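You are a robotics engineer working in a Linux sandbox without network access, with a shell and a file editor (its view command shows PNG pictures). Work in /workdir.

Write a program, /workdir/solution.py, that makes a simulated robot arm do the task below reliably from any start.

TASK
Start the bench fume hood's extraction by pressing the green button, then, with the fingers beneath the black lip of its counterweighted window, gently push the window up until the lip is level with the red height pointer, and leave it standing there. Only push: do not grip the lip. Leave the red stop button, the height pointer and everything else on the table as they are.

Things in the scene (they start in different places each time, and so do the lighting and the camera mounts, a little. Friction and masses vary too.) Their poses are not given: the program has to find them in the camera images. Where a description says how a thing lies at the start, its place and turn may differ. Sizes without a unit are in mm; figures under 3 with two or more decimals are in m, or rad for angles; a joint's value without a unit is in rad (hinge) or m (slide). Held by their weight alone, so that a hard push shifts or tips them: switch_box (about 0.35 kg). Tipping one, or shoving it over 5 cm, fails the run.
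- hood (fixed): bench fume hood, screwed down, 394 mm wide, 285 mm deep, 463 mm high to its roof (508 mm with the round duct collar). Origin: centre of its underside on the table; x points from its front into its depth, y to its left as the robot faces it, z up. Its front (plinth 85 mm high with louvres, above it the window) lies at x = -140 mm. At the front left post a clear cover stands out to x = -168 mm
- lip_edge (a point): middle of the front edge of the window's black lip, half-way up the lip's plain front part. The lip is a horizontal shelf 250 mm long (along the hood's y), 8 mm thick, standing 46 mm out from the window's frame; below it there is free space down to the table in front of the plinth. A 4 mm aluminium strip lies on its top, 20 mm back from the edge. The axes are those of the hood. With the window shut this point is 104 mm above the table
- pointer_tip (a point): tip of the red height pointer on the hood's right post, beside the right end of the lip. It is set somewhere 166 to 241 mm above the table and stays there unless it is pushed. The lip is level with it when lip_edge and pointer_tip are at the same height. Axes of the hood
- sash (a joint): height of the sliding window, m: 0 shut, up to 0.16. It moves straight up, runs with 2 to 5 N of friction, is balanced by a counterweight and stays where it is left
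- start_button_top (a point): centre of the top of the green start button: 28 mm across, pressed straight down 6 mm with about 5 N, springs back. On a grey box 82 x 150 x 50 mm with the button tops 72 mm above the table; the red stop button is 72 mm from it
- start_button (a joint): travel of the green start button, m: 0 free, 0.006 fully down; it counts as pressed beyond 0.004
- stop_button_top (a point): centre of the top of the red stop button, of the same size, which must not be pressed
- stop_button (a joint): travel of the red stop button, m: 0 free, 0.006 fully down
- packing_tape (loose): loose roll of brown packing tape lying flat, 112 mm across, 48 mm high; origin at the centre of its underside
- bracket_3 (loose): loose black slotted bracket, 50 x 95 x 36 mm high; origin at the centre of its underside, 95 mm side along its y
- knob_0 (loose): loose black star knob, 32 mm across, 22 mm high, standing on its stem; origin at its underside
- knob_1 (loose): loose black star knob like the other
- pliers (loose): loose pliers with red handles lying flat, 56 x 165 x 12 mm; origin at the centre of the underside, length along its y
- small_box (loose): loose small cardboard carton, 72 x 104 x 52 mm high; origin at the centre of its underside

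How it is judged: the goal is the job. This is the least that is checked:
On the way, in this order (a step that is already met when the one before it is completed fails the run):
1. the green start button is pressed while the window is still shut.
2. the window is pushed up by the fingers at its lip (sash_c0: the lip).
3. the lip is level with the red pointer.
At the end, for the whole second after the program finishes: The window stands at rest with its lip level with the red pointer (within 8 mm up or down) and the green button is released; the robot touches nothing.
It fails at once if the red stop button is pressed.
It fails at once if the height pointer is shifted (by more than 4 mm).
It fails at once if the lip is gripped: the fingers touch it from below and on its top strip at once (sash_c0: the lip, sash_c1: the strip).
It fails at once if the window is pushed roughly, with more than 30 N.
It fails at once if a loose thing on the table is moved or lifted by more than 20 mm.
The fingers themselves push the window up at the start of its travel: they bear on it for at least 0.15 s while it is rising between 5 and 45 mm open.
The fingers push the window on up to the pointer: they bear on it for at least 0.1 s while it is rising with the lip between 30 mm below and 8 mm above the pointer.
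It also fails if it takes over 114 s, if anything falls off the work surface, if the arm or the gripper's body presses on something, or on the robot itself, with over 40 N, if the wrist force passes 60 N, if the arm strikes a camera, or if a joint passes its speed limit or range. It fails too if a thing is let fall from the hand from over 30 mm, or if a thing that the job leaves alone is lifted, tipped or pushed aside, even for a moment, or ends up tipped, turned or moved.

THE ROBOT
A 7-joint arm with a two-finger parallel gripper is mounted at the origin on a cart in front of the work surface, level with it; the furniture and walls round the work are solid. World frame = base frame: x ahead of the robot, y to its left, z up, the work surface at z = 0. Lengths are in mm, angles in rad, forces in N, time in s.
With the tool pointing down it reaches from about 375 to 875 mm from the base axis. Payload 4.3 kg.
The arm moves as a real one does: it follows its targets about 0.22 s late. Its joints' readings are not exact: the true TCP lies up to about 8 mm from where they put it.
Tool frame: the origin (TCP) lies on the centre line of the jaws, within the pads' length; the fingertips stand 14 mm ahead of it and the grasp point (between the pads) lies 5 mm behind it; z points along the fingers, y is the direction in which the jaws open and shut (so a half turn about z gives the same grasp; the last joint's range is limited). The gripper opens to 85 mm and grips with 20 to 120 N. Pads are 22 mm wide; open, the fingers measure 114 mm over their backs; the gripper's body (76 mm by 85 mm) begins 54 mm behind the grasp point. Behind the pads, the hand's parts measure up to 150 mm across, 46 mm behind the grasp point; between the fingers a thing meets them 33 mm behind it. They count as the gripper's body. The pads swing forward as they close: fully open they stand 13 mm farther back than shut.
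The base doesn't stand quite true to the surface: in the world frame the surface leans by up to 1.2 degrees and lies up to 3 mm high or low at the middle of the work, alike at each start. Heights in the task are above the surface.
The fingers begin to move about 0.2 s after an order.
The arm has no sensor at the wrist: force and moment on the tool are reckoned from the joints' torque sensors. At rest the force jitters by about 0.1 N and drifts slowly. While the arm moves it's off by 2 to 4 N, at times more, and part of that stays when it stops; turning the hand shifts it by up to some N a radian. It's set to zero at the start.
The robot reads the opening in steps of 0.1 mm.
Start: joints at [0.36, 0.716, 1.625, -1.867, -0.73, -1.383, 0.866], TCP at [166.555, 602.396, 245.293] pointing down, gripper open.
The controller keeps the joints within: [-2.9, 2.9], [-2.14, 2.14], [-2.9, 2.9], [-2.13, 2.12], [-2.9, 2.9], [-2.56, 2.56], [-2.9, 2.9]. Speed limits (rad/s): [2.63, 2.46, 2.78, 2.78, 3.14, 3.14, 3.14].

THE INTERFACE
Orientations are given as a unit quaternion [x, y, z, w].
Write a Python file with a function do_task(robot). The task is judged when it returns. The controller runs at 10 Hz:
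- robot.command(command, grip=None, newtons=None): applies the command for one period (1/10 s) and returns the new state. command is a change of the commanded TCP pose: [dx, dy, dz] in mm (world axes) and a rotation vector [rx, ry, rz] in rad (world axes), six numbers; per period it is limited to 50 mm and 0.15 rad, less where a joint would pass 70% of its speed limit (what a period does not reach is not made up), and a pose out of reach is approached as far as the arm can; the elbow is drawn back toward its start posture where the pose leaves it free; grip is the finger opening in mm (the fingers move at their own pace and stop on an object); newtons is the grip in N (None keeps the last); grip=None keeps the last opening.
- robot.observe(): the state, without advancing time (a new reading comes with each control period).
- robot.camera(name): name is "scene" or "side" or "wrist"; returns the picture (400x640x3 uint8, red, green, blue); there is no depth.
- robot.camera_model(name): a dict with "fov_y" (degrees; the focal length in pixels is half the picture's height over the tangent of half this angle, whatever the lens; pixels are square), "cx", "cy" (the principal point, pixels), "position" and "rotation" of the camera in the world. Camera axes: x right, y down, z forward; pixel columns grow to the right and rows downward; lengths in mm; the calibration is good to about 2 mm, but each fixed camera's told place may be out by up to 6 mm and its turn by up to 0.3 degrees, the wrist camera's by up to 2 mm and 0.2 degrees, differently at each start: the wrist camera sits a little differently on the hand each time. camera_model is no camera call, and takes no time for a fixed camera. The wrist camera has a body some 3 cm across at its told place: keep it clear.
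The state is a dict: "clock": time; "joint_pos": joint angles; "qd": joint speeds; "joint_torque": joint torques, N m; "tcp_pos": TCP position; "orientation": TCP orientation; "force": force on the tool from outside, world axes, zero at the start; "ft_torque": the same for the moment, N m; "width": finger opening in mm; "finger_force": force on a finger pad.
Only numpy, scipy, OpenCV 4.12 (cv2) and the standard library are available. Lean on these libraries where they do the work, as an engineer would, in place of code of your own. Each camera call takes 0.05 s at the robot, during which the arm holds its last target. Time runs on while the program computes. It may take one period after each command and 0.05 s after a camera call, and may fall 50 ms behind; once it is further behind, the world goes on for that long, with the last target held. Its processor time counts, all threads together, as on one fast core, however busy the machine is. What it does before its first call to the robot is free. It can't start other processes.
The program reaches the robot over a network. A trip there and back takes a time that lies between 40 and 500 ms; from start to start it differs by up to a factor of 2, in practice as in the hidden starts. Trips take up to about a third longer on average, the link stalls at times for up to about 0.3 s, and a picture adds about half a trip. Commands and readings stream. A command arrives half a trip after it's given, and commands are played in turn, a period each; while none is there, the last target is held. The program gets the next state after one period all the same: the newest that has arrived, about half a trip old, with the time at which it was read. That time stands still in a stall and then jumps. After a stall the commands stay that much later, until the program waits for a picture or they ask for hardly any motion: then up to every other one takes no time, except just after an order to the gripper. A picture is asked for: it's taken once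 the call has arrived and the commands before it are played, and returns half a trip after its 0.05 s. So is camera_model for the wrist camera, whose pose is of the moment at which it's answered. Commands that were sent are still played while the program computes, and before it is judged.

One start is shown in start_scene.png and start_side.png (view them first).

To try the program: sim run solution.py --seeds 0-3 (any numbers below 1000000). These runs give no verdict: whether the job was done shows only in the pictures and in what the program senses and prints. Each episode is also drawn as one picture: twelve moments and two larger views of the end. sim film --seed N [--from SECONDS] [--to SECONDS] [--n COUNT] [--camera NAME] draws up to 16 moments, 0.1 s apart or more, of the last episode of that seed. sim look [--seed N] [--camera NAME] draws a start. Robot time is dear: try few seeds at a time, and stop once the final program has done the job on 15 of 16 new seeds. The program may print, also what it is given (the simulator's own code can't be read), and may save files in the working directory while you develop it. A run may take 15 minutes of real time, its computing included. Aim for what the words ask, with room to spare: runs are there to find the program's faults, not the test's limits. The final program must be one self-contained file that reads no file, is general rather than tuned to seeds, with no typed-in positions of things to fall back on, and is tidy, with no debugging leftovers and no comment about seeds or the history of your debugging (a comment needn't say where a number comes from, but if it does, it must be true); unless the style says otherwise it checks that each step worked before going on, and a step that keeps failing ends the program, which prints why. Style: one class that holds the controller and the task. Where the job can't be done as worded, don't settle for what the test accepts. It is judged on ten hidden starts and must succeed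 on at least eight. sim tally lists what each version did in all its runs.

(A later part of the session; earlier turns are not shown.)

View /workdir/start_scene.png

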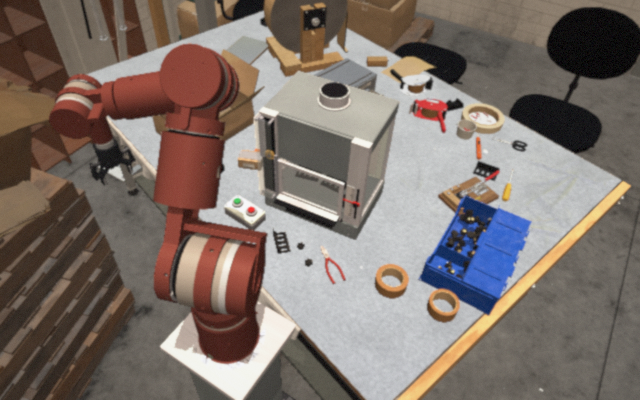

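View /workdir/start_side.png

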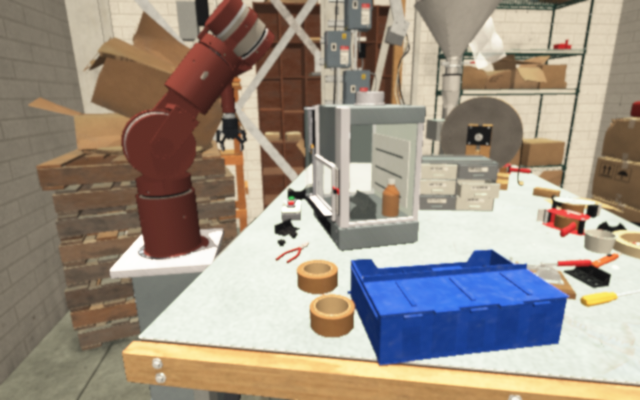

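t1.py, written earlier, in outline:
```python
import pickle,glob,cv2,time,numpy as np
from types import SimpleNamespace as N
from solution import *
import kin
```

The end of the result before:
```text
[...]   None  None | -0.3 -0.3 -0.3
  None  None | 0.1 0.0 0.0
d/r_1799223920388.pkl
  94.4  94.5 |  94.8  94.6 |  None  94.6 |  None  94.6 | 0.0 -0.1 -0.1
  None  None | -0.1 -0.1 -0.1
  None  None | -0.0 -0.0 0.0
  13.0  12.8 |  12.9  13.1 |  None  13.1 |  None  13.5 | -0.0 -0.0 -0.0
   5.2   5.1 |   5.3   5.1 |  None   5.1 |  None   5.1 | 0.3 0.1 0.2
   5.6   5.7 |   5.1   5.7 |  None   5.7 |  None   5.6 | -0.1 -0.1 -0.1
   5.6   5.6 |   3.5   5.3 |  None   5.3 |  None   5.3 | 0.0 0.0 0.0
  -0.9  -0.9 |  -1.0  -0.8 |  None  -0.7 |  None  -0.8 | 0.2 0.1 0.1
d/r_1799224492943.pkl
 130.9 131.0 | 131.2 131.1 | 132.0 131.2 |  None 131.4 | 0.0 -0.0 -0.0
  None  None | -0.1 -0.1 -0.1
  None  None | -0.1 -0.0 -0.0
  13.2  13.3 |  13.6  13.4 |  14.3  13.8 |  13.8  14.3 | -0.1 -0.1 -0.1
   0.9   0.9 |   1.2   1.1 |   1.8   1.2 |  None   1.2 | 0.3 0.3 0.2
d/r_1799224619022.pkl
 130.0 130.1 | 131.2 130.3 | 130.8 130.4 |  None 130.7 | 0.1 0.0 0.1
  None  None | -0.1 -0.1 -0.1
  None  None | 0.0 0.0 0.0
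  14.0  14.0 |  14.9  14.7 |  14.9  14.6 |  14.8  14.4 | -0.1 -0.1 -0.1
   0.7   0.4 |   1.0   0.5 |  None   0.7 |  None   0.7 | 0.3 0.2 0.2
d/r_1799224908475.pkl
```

```bash
cd /workdir && cat > b5.py <<'E'
from t1 import *
import copy,b3
rng=np.random.default_rng(0)
def smudge(v,c,a,s=45):
    w=copy.copy(v);y,x=np.mgrid[:400,:640];al=a*np.exp(-((x-c[0])**2+(y-c[1])**2)/2/s**2)[...,None]
    w.image=(v.image*(1-al)+al*np.maximum(v.image.mean((0,1))*1.2,130)).astype('u1');return w
def coarse(v):
    try:return T.find_lip(v,np.array([600,0,104,0,0.]),260,np.radians(24),(33.,-60.))
    except RuntimeError:return None
bad={.35:0,.5:0};nb=0
for f in sorted(glob.glob('d/s_*')+glob.glob('d/old/s_*')):
    v=V(*pickle.load(open(f,'rb'))['scene']);t=time.process_time();b=T.find_button(v);t=time.process_time()-t;l=coarse(v);nb+=b is None
    for a in (.35,.5):
        l2=coarse(smudge(v,T.project(v,l[:3]),a))
        if l2 is None or np.linalg.norm(l2[:3]-l[:3])>25:print('lip',a,f,l,l2)
        if b is not None:
            b2=T.find_button(smudge(v,T.project(v,b),a))
            if b2 is None or np.linalg.norm(b2-b)>8:print('btn',a,f,b,b2)
print(nb,t)
for f in sorted(glob.glob('d/r_*')):
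    log,views,ev=pickle.load(open(f,'rb'))
    for v in views[1:]:
        if v.lip is None:
            b=T.find_button(v)
            if b is None:print('none',f);continue
            for a in (.35,.5):
                b2=T.find_button(smudge(v,T.project(v,b)+rng.normal(0,15,2),a))
                if b2 is None or np.linalg.norm(b2-b)>1:print('wbtn',a,f,b,b2)
        else:
            for a in (.35,.5):
                try:
                    l=T.find_lip(smudge(v,T.project(v,v.lip[:3]),a),v.lip+[8,-8,0,.02,0],45,np.radians(6),(33.,))
                    if np.linalg.norm(l[:3]-v.lip[:3])>12:print('wlip',a,f,T.to_lip(v.lip,l[:3]))
                except RuntimeError:print('wlip fail',a,f)
            break
E
python3 b5.py
```

```text
lip 0.5 d/s_1799224128524.pkl [ 482.02 -117.19  104.      0.03    0.  ] None
lip 0.5 d/s_1799224137600.pkl [484.84 -16.07 104.     0.07   0.  ] None
lip 0.5 d/s_1799224174891.pkl [513.17  34.14 104.    -0.07   0.  ] None
lip 0.5 d/s_1799224175649.pkl [483.79 -42.   104.    -0.07   0.  ] None
lip 0.5 d/s_1799224176910.pkl [501.95  47.66 104.     0.21   0.  ] None
btn 0.5 d/s_1799224185206.pkl [432.3  346.52  72.  ] None
btn 0.35 d/s_1799224193930.pkl [399.49 332.76  72.  ] None
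btn 0.5 d/s_1799224193930.pkl [399.49 332.76  72.  ] None
lip 0.35 d/s_1799224201711.pkl [438.19 -20.37 104.    -0.03   0.  ] None
lip 0.5 d/s_1799224201711.pkl [438.19 -20.37 104.    -0.03   0.  ] None
btn 0.5 d/s_1799224201711.pkl [ 351.9  -303.16   72.  ] None
lip 0.5 d/s_1799224209688.pkl [512.97 -74.25 104.     0.07   0.  ] None
6 0.009906753999999296
none d/r_1799224908475.pkl
wbtn 0.35 d/r_1799224908475.pkl [ 548.5  -288.28   72.  ] [ 550.2  -287.14   72.  ]
wbtn 0.5 d/r_1799224908475.pkl [ 548.5  -288.28   72.  ] None
wbtn 0.35 d/r_1799224908475.pkl [ 547.18 -285.86   72.  ] None
wbtn 0.5 d/r_1799224908475.pkl [ 547.18 -285.86   72.  ] None
```

```bash
cd /workdir && awk 'length>120' solution.py; sim run solution.py --seeds 301 2>&1 | tail; sim run solution.py --seeds 310-313 2>&1 | tail -40
```

```text
seed 301: ran (62.18 s, 0.41 s of it while the program computed)
  peaks (forces smoothed over 0.04 s; joint_speed as a share of its limit): {'wrist_N': 14.98, 'joint_speed': 0.44}
  printed:
    green button pressed
    window raised; the lip stands -0.9 mm from the pointer
seed 301 drawn, picture: /workdir/pics/film_97_301.png
1 run
seed 310: ran (58.75 s, 0.3 s of it while the program computed)
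  peaks (forces smoothed over 0.04 s; joint_speed as a share of its limit): {'wrist_N': 13.88, 'joint_speed': 0.4}
  printed:
    green button pressed
    window raised; the lip stands -1.3 mm from the pointer
seed 311: ran (69.21 s, 0.29 s of it while the program computed)
  peaks (forces smoothed over 0.04 s; joint_speed as a share of its limit): {'wrist_N': 15.96, 'joint_speed': 0.5}
  printed:
    green button pressed
    window raised; the lip stands -1.0 mm from the pointer
seed 312: ran (70.15 s, 0.29 s of it while the program computed)
  peaks (forces smoothed over 0.04 s; joint_speed as a share of its limit): {'wrist_N': 12.15, 'joint_speed': 0.42}
  printed:
    green button pressed
    window raised; the lip stands -1.4 mm from the pointer
seed 313: ran (60.58 s, 0.3 s of it while the program computed)
  peaks (forces smoothed over 0.04 s; joint_speed as a share of its limit): {'wrist_N': 15.43, 'joint_speed': 0.42}
  printed:
    green button pressed
    window raised; the lip stands -1.3 mm from the pointer
seed 310 drawn, picture: /workdir/pics/film_101_310.png
seed 311 drawn, picture: /workdir/pics/film_101_311.png
seed 312 drawn, picture: /workdir/pics/film_101_312.png
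seed 313 drawn, picture: /workdir/pics/film_101_313.png
4 run
```

View /workdir/pics/film_97_301.png

View /workdir/pics/film_101_311.png

View /workdir/pics/film_101_312.png

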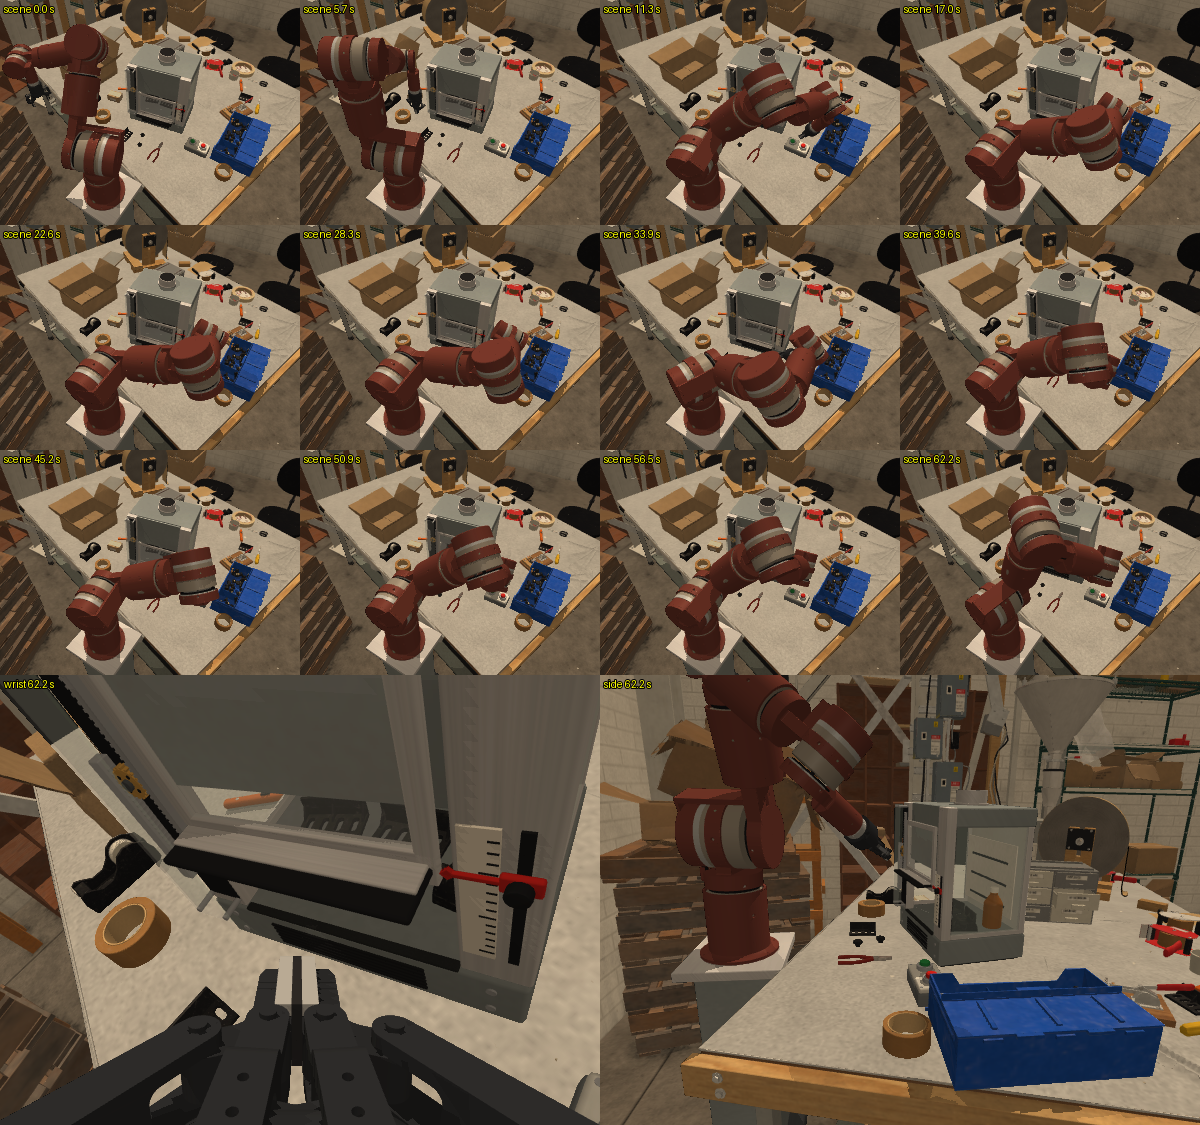

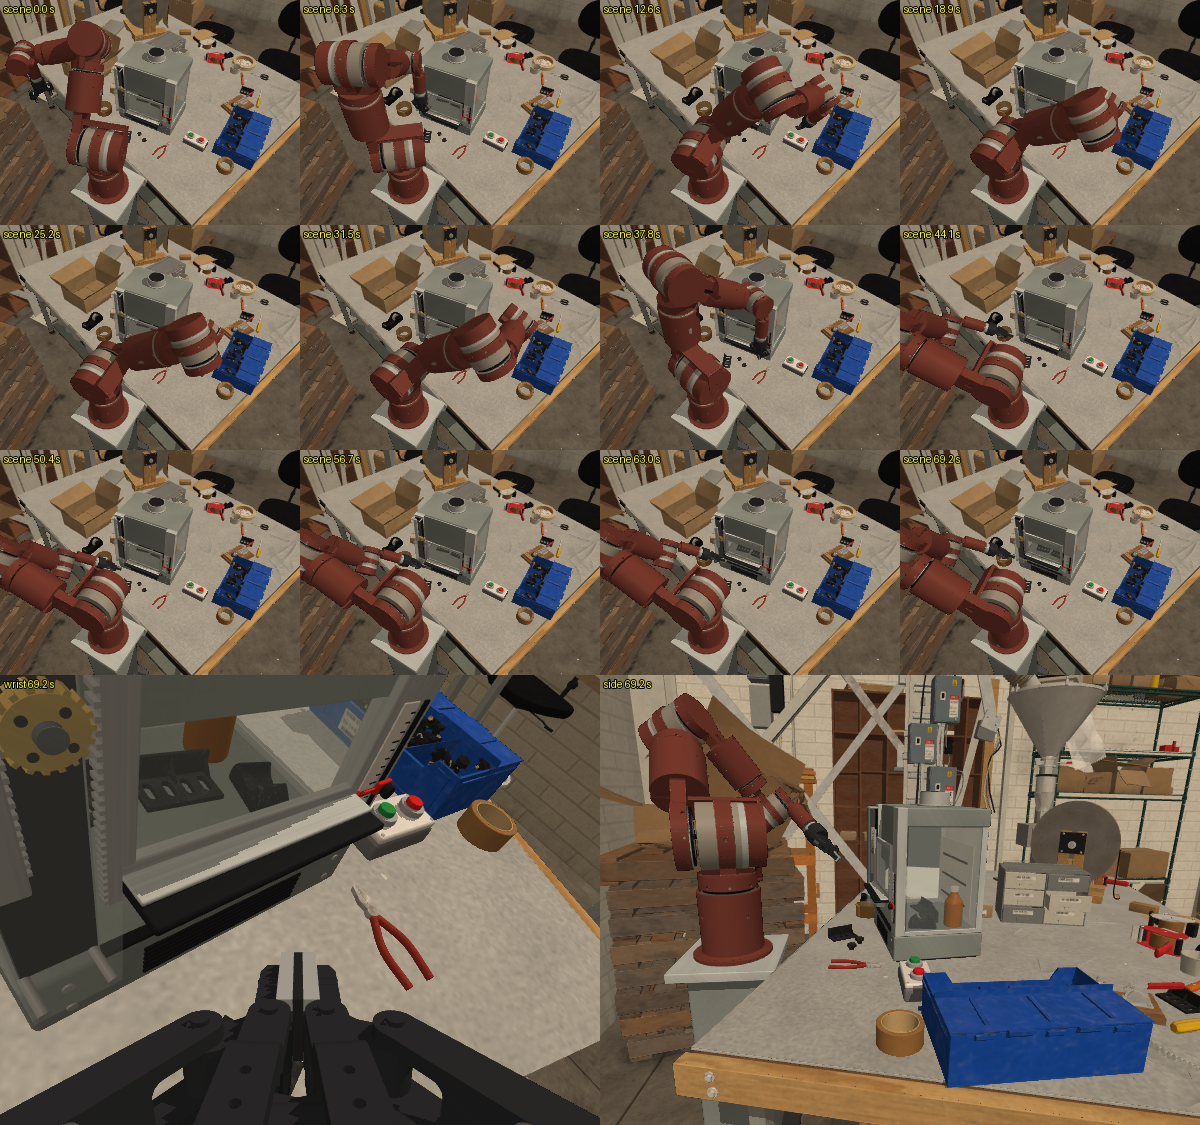

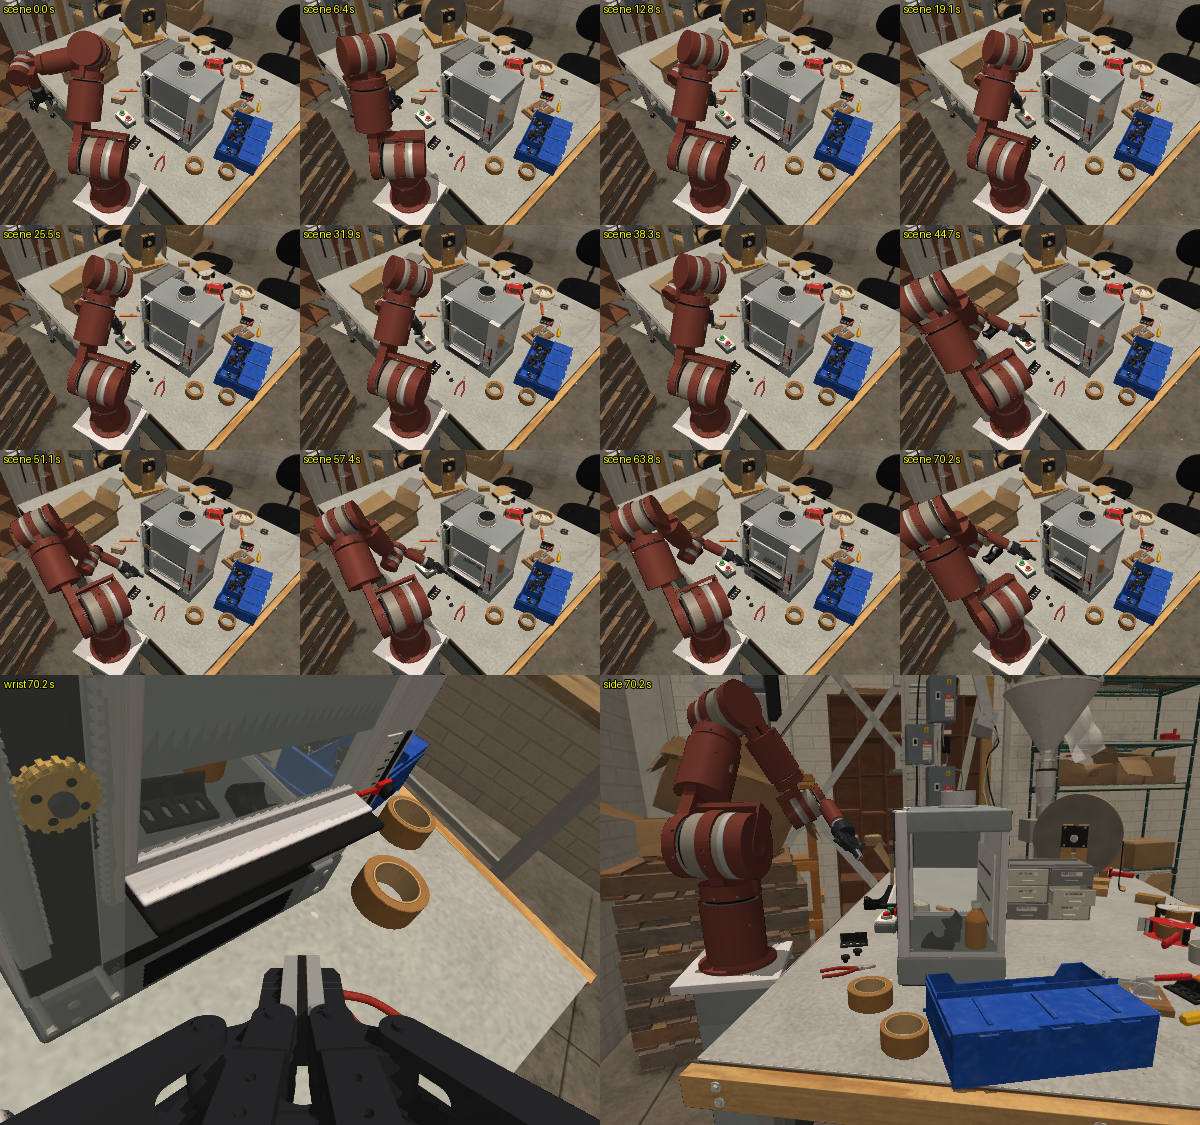

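```bash
cd /workdir && sim run solution.py --seeds 314-317 2>&1 | tail -40
```

```text
seed 314: ran (58.67 s, 0.33 s of it while the program computed)
  peaks (forces smoothed over 0.04 s; joint_speed as a share of its limit): {'wrist_N': 14.46, 'joint_speed': 0.47}
  printed:
    green button pressed
    window raised; the lip stands -0.7 mm from the pointer
seed 315: ran (62.86 s, 0.44 s of it while the program computed)
  peaks (forces smoothed over 0.04 s; joint_speed as a share of its limit): {'wrist_N': 14.85, 'joint_speed': 0.49}
  printed:
    green button pressed
    window raised; the lip stands -0.9 mm from the pointer
seed 316: ran (64.18 s, 0.35 s of it while the program computed)
  peaks (forces smoothed over 0.04 s; joint_speed as a share of its limit): {'wrist_N': 11.05, 'joint_speed': 0.49}
  printed:
    green button pressed
    window raised; the lip stands -2.1 mm from the pointer
seed 317: ran (58.18 s, 0.36 s of it while the program computed)
  peaks (forces smoothed over 0.04 s; joint_speed as a share of its limit): {'wrist_N': 15.72, 'joint_speed': 0.4}
  printed:
    green button pressed
    window raised; the lip stands -1.2 mm from the pointer
seed 314 drawn, picture: /workdir/pics/film_105_314.png
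seed 315 drawn, picture: /workdir/pics/film_105_315.png
seed 316 drawn, picture: /workdir/pics/film_105_316.png
seed 317 drawn, picture: /workdir/pics/film_105_317.png
4 run
```

```bash
cd /workdir && sim run solution.py --seeds 318-321 2>&1 | tail -40
```

```text
seed 318: ran (58.98 s, 0.31 s of it while the program computed)
  peaks (forces smoothed over 0.04 s; joint_speed as a share of its limit): {'wrist_N': 15.01, 'joint_speed': 0.57}
  printed:
    green button pressed
    window raised; the lip stands -1.8 mm from the pointer
seed 319: ran (62.82 s, 0.32 s of it while the program computed)
  peaks (forces smoothed over 0.04 s; joint_speed as a share of its limit): {'wrist_N': 13.19, 'joint_speed': 0.46}
  printed:
    green button pressed
    window raised; the lip stands -1.6 mm from the pointer
seed 320: ran (58.13 s, 0.33 s of it while the program computed)
  peaks (forces smoothed over 0.04 s; joint_speed as a share of its limit): {'wrist_N': 13.6, 'joint_speed': 0.38}
  printed:
    green button pressed
    window raised; the lip stands -0.9 mm from the pointer
seed 321: ran (67.39 s, 0.29 s of it while the program computed)
  peaks (forces smoothed over 0.04 s; joint_speed as a share of its limit): {'wrist_N': 15.25, 'joint_speed': 0.52}
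  printed:
    green button pressed
    window raised; the lip stands -1.3 mm from the pointer
seed 318 drawn, picture: /workdir/pics/film_109_318.png
seed 319 drawn, picture: /workdir/pics/film_109_319.png
seed 320 drawn, picture: /workdir/pics/film_109_320.png
seed 321 drawn, picture: /workdir/pics/film_109_321.png
4 run
```

```bash
cd /workdir && sim run solution.py --seeds 322-325 2>&1 | tail -40
```

```text
seed 322: ran (62.63 s, 0.38 s of it while the program computed)
  peaks (forces smoothed over 0.04 s; joint_speed as a share of its limit): {'wrist_N': 13.44, 'joint_speed': 0.61}
  printed:
    green button pressed
    window raised; the lip stands -2.0 mm from the pointer
seed 323: ran (55.81 s, 0.35 s of it while the program computed)
  peaks (forces smoothed over 0.04 s; joint_speed as a share of its limit): {'wrist_N': 15.54, 'joint_speed': 0.43}
  printed:
    green button pressed
    window raised; the lip stands -1.3 mm from the pointer
seed 324: ran (66.63 s, 0.3 s of it while the program computed)
  peaks (forces smoothed over 0.04 s; joint_speed as a share of its limit): {'wrist_N': 14.86, 'joint_speed': 0.5}
  printed:
    green button pressed
    window raised; the lip stands -1.3 mm from the pointer
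seed 325: ran (63.88 s, 0.31 s of it while the program computed)
  peaks (forces smoothed over 0.04 s; joint_speed as a share of its limit): {'wrist_N': 12.26, 'joint_speed': 0.64}
  printed:
    green button pressed
    window raised; the lip stands -1.3 mm from the pointer
seed 322 drawn, picture: /workdir/pics/film_113_322.png
seed 323 drawn, picture: /workdir/pics/film_113_323.png
seed 324 drawn, picture: /workdir/pics/film_113_324.png
seed 325 drawn, picture: /workdir/pics/film_113_325.png
4 run
```

```bash
cd /workdir && python3 - <<'E'
import cv2,glob,numpy as np
fs=[sorted(glob.glob(f'pics/film_*_{s}.png'))[-1] for s in range(310,326)]
W=[];S=[]
for f in fs:
    im=cv2.imread(f);w=cv2.resize(im[675:,:600],(480,360));cv2.putText(w,f[-7:-4],(5,350),0,.8,(0,255,255),2);W.append(w)
    a,b=im[:225,:300],im[450:675,900:]
    S.append(cv2.resize(np.hstack([a[70:200,80:270],b[70:200,80:270]]),None,fx=1.3,fy=1.3,interpolation=cv2.INTER_CUBIC))
g=lambda I:np.vstack([np.hstack(I[i:i+4]) for i in range(0,16,4)])
cv2.imwrite('m.png',g(W));cv2.imwrite('m2.png',g(S))
E
sim tally | tail -30; python3 -m pyflakes solution.py 2>/dev/null; wc -l solution.py; sed -n 78,175p solution.py
```

View /workdir/m.png

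View /workdir/m2.png

```text
versions 1-5: 68 runs
version 6, p1.py: 1 runs, on seeds 0; peak wrist force 2 N, highest fall 0 mm, largest shift of a thing to be left alone 0 mm
version 7, p1.py: 1 runs, on seeds 0; peak wrist force 52 N, highest fall 0 mm, largest shift of a thing to be left alone 0 mm
version 8, dev.py: 1 runs, on seeds 0; peak wrist force 17 N, highest fall 0 mm, largest shift of a thing to be left alone 0 mm
version 9, dev.py: 4 runs, on seeds 6-9; peak wrist force 26 N, highest fall 0 mm, largest shift of a thing to be left alone 0 mm
version 10, dev.py: 4 runs, on seeds 2,7,9,11; peak wrist force 25 N, highest fall 0 mm, largest shift of a thing to be left alone 0 mm
version 11, dev.py: 4 runs, on seeds 2,7-9; peak wrist force 16 N, highest fall 0 mm, largest shift of a thing to be left alone 0 mm
version 12, probe.py: 1 runs, on seeds 7; peak wrist force 17 N, highest fall 0 mm, largest shift of a thing to be left alone 0 mm
version 13, probe.py: 1 runs, on seeds 20; peak wrist force 16 N, highest fall 0 mm, largest shift of a thing to be left alone 0 mm
version 14, solution.py: 4 runs, on seeds 100-103; peak wrist force 15 N, highest fall 0 mm, largest shift of a thing to be left alone 0 mm
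version 15, dev.py: 3 runs, on seeds 8,103,301; peak wrist force 14 N, highest fall 0 mm, largest shift of a thing to be left alone 0 mm
version 16, solution.py: 4 runs, on seeds 300-303; peak wrist force 15 N, highest fall 0 mm, largest shift of a thing to be left alone 0 mm
version 17, solution.py as it stands: 17 runs, on seeds 301,310-325; peak wrist force 16 N, highest fall 0 mm, largest shift of a thing to be left alone 0 mm
538 solution.py
        button = self.find_button(scene)
        self.fold_elbow()
        self.start_extraction(lip, button)
        self.raise_window(lip)

    def start_extraction(self, lip, button):
        if button is None:
            button = self.search_for_button(lip)
        rot = self.press_orientation(lip, side=np.sign(button[1]))
        stand_off = rot.apply([0, 0, -125])
        self.travel(lip, button + stand_off, rot)
        for _ in range(3):
            button = self.aim_at_button(button, rot)
            pressed = self.press(button, rot)
            self.move(button + stand_off, rot)
            if pressed:
                print("green button pressed")
                return
        raise RuntimeError("the green button did not give way")

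    def raise_window(self, lip):
        rot = self.choose_approach(lip)
        lip, rise = self.survey(lip, rot)
        for _ in range(3):
            lip = self.push_up(lip, rise, rot)
            lip, rise = self.check_level(lip, rot)
            if abs(rise) <= self.LEVEL_TOLERANCE:
                print(f"window raised; the lip stands {-rise:+.1f} mm from the pointer")
                return
            if rise < 0:
                raise RuntimeError(f"the lip stands {-rise:.1f} mm above the pointer")
        raise RuntimeError(f"the lip stays {rise:.1f} mm below the pointer")

    # ------------------------------------------------------------------ the button

    def press_orientation(self, lip, side):
        """Lean the hand away from the hood, so that the wrist clears its roof."""
        return self.orientation(lip[3] - side * self.PRESS_HEADING, self.PRESS_PITCH)

    def search_for_button(self, lip):
        """Look over either half of the table, for when the scene camera misses the button."""
        for side in (1, -1):
            self.travel(lip, self.LOOKOUT * [1, side, 1], self.press_orientation(lip, side))
            button = self.find_button(self.look("wrist"))
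            if button is not None:
                return button
        raise RuntimeError("no green button in sight")

    def aim_at_button(self, button, rot):
        """Locate the button, then again from close by, where it shows just ahead of the fingers."""
        for viewpoint in (rot.apply([0, 0, -125]), rot.apply([-15, 0, -45])):
            for aside in (0, -20, -40):      # out from behind a smudge on the lens
                self.move(button + viewpoint + [aside, 0, 0], rot, speed=150)
                seen = self.find_button(self.look("wrist"))
                if seen is not None:
                    break
            else:
                raise RuntimeError("the wrist camera lost the green button")
            button = seen
        return button

    def press(self, button, rot):
        """Press until the button bottoms; True if its spring was felt on the way."""
        # The fingertips' lower edge does the pressing.
        self.move(button + rot.apply([self.PAD_HALF_WIDTH, 0, 0]) + 17 * self.UP, rot)
        lowest = self.pos[2] - 34
        heights, forces = [], []
        speed, zero, bottomed = 3.0, 0.0, False
        while self.pos[2] > lowest and not bottomed:
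            advance = speed * self.PERIOD if self.fresh else 0.0
            self.step(self.pos - advance * self.UP, rot)
            heights.append(self.state["tcp_pos"][2])
            forces.append(self.state["force"][2])
            # The force reading shifts as the arm sets off, so it is zeroed on the move.
            if heights[0] - heights[-1] < 5.0:
                zero = np.mean(forces[-3:])
            elif forces[-1] - zero > 1.8:
                speed = 0.8      # arm and stop are stiff, and the readings come late
            bottomed = forces[-1] - zero > 10.0
        self.step(self.pos + 2 * self.UP, rot)
        before_stop = np.array(heights) - heights[-1]
        spring = np.array(forces)[(before_stop > 1.5) & (before_stop < 4.0)] - zero
        self.move(self.tip_pos() + 15 * self.UP, rot, settle=False)
        return bottomed and spring.size > 0 and np.median(spring) > 1.0

    def find_button(self, view):
        """The top of the green button, or None."""
        red, green, blue = self.colours(view)
        greenness = (green - np.maximum(red, blue)) / (green + 30)
        mask = greenness > np.maximum(cv2.dilate(greenness, np.ones((9, 9))) / 2, 0.05)
        _, labels, stats, centres = cv2.connectedComponentsWithStats(mask.astype(np.uint8))
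        areas = stats[1:, cv2.CC_STAT_AREA]
        greens = np.bincount(labels[mask], greenness[mask])[1:] / areas
        best, best_green = None, 0.065
        for area, centre, mean_green in zip(areas, centres[1:], greens):
            ray = self.rays(view, centre)
            if area < 8 or ray[2] > -0.3:
                continue
```

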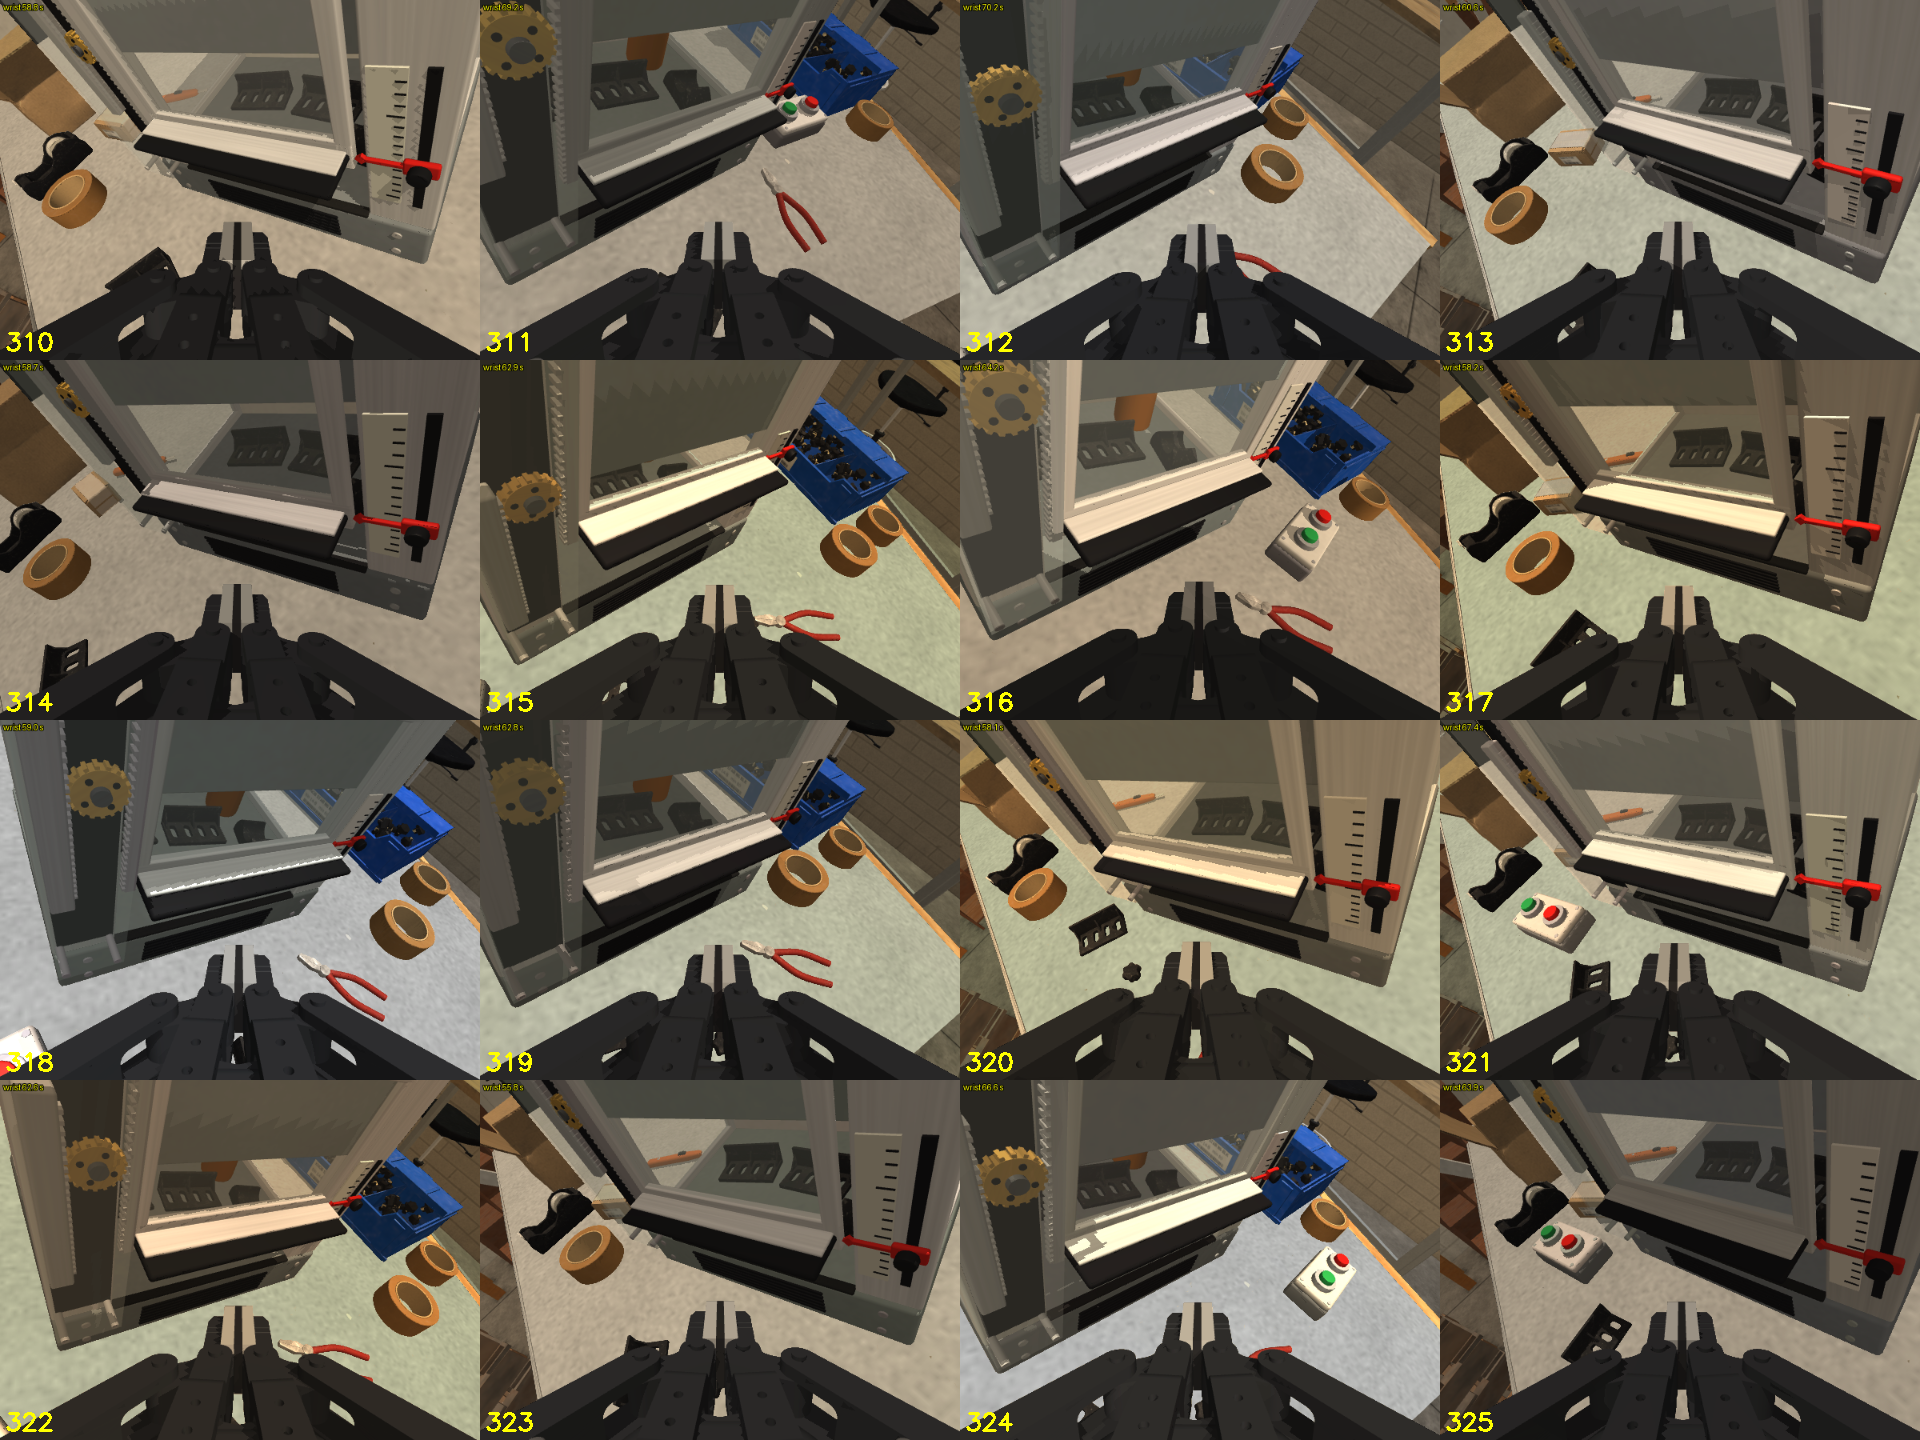

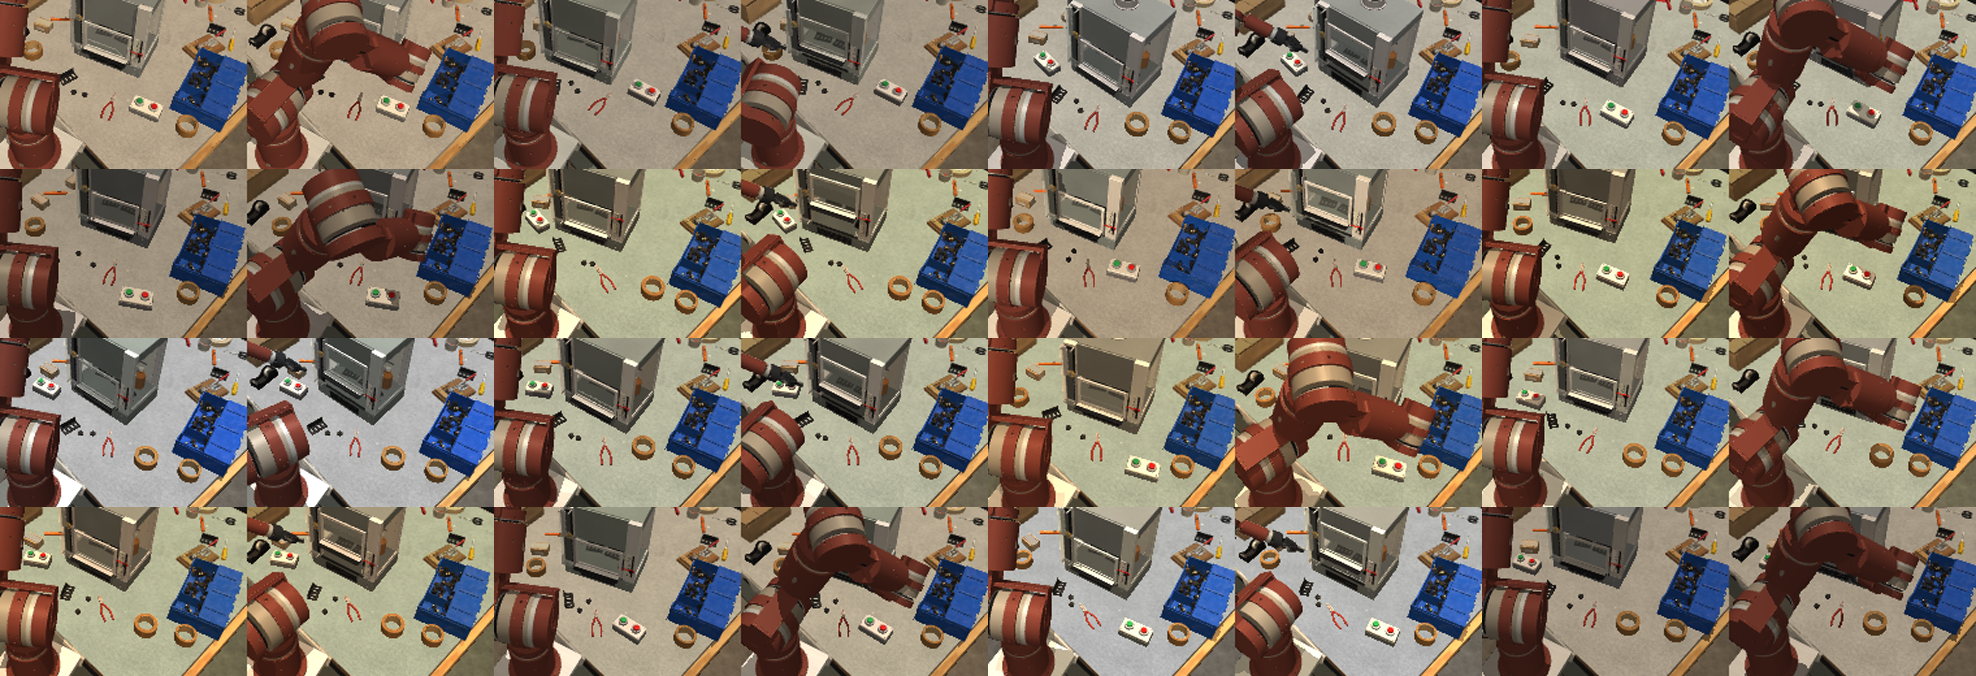

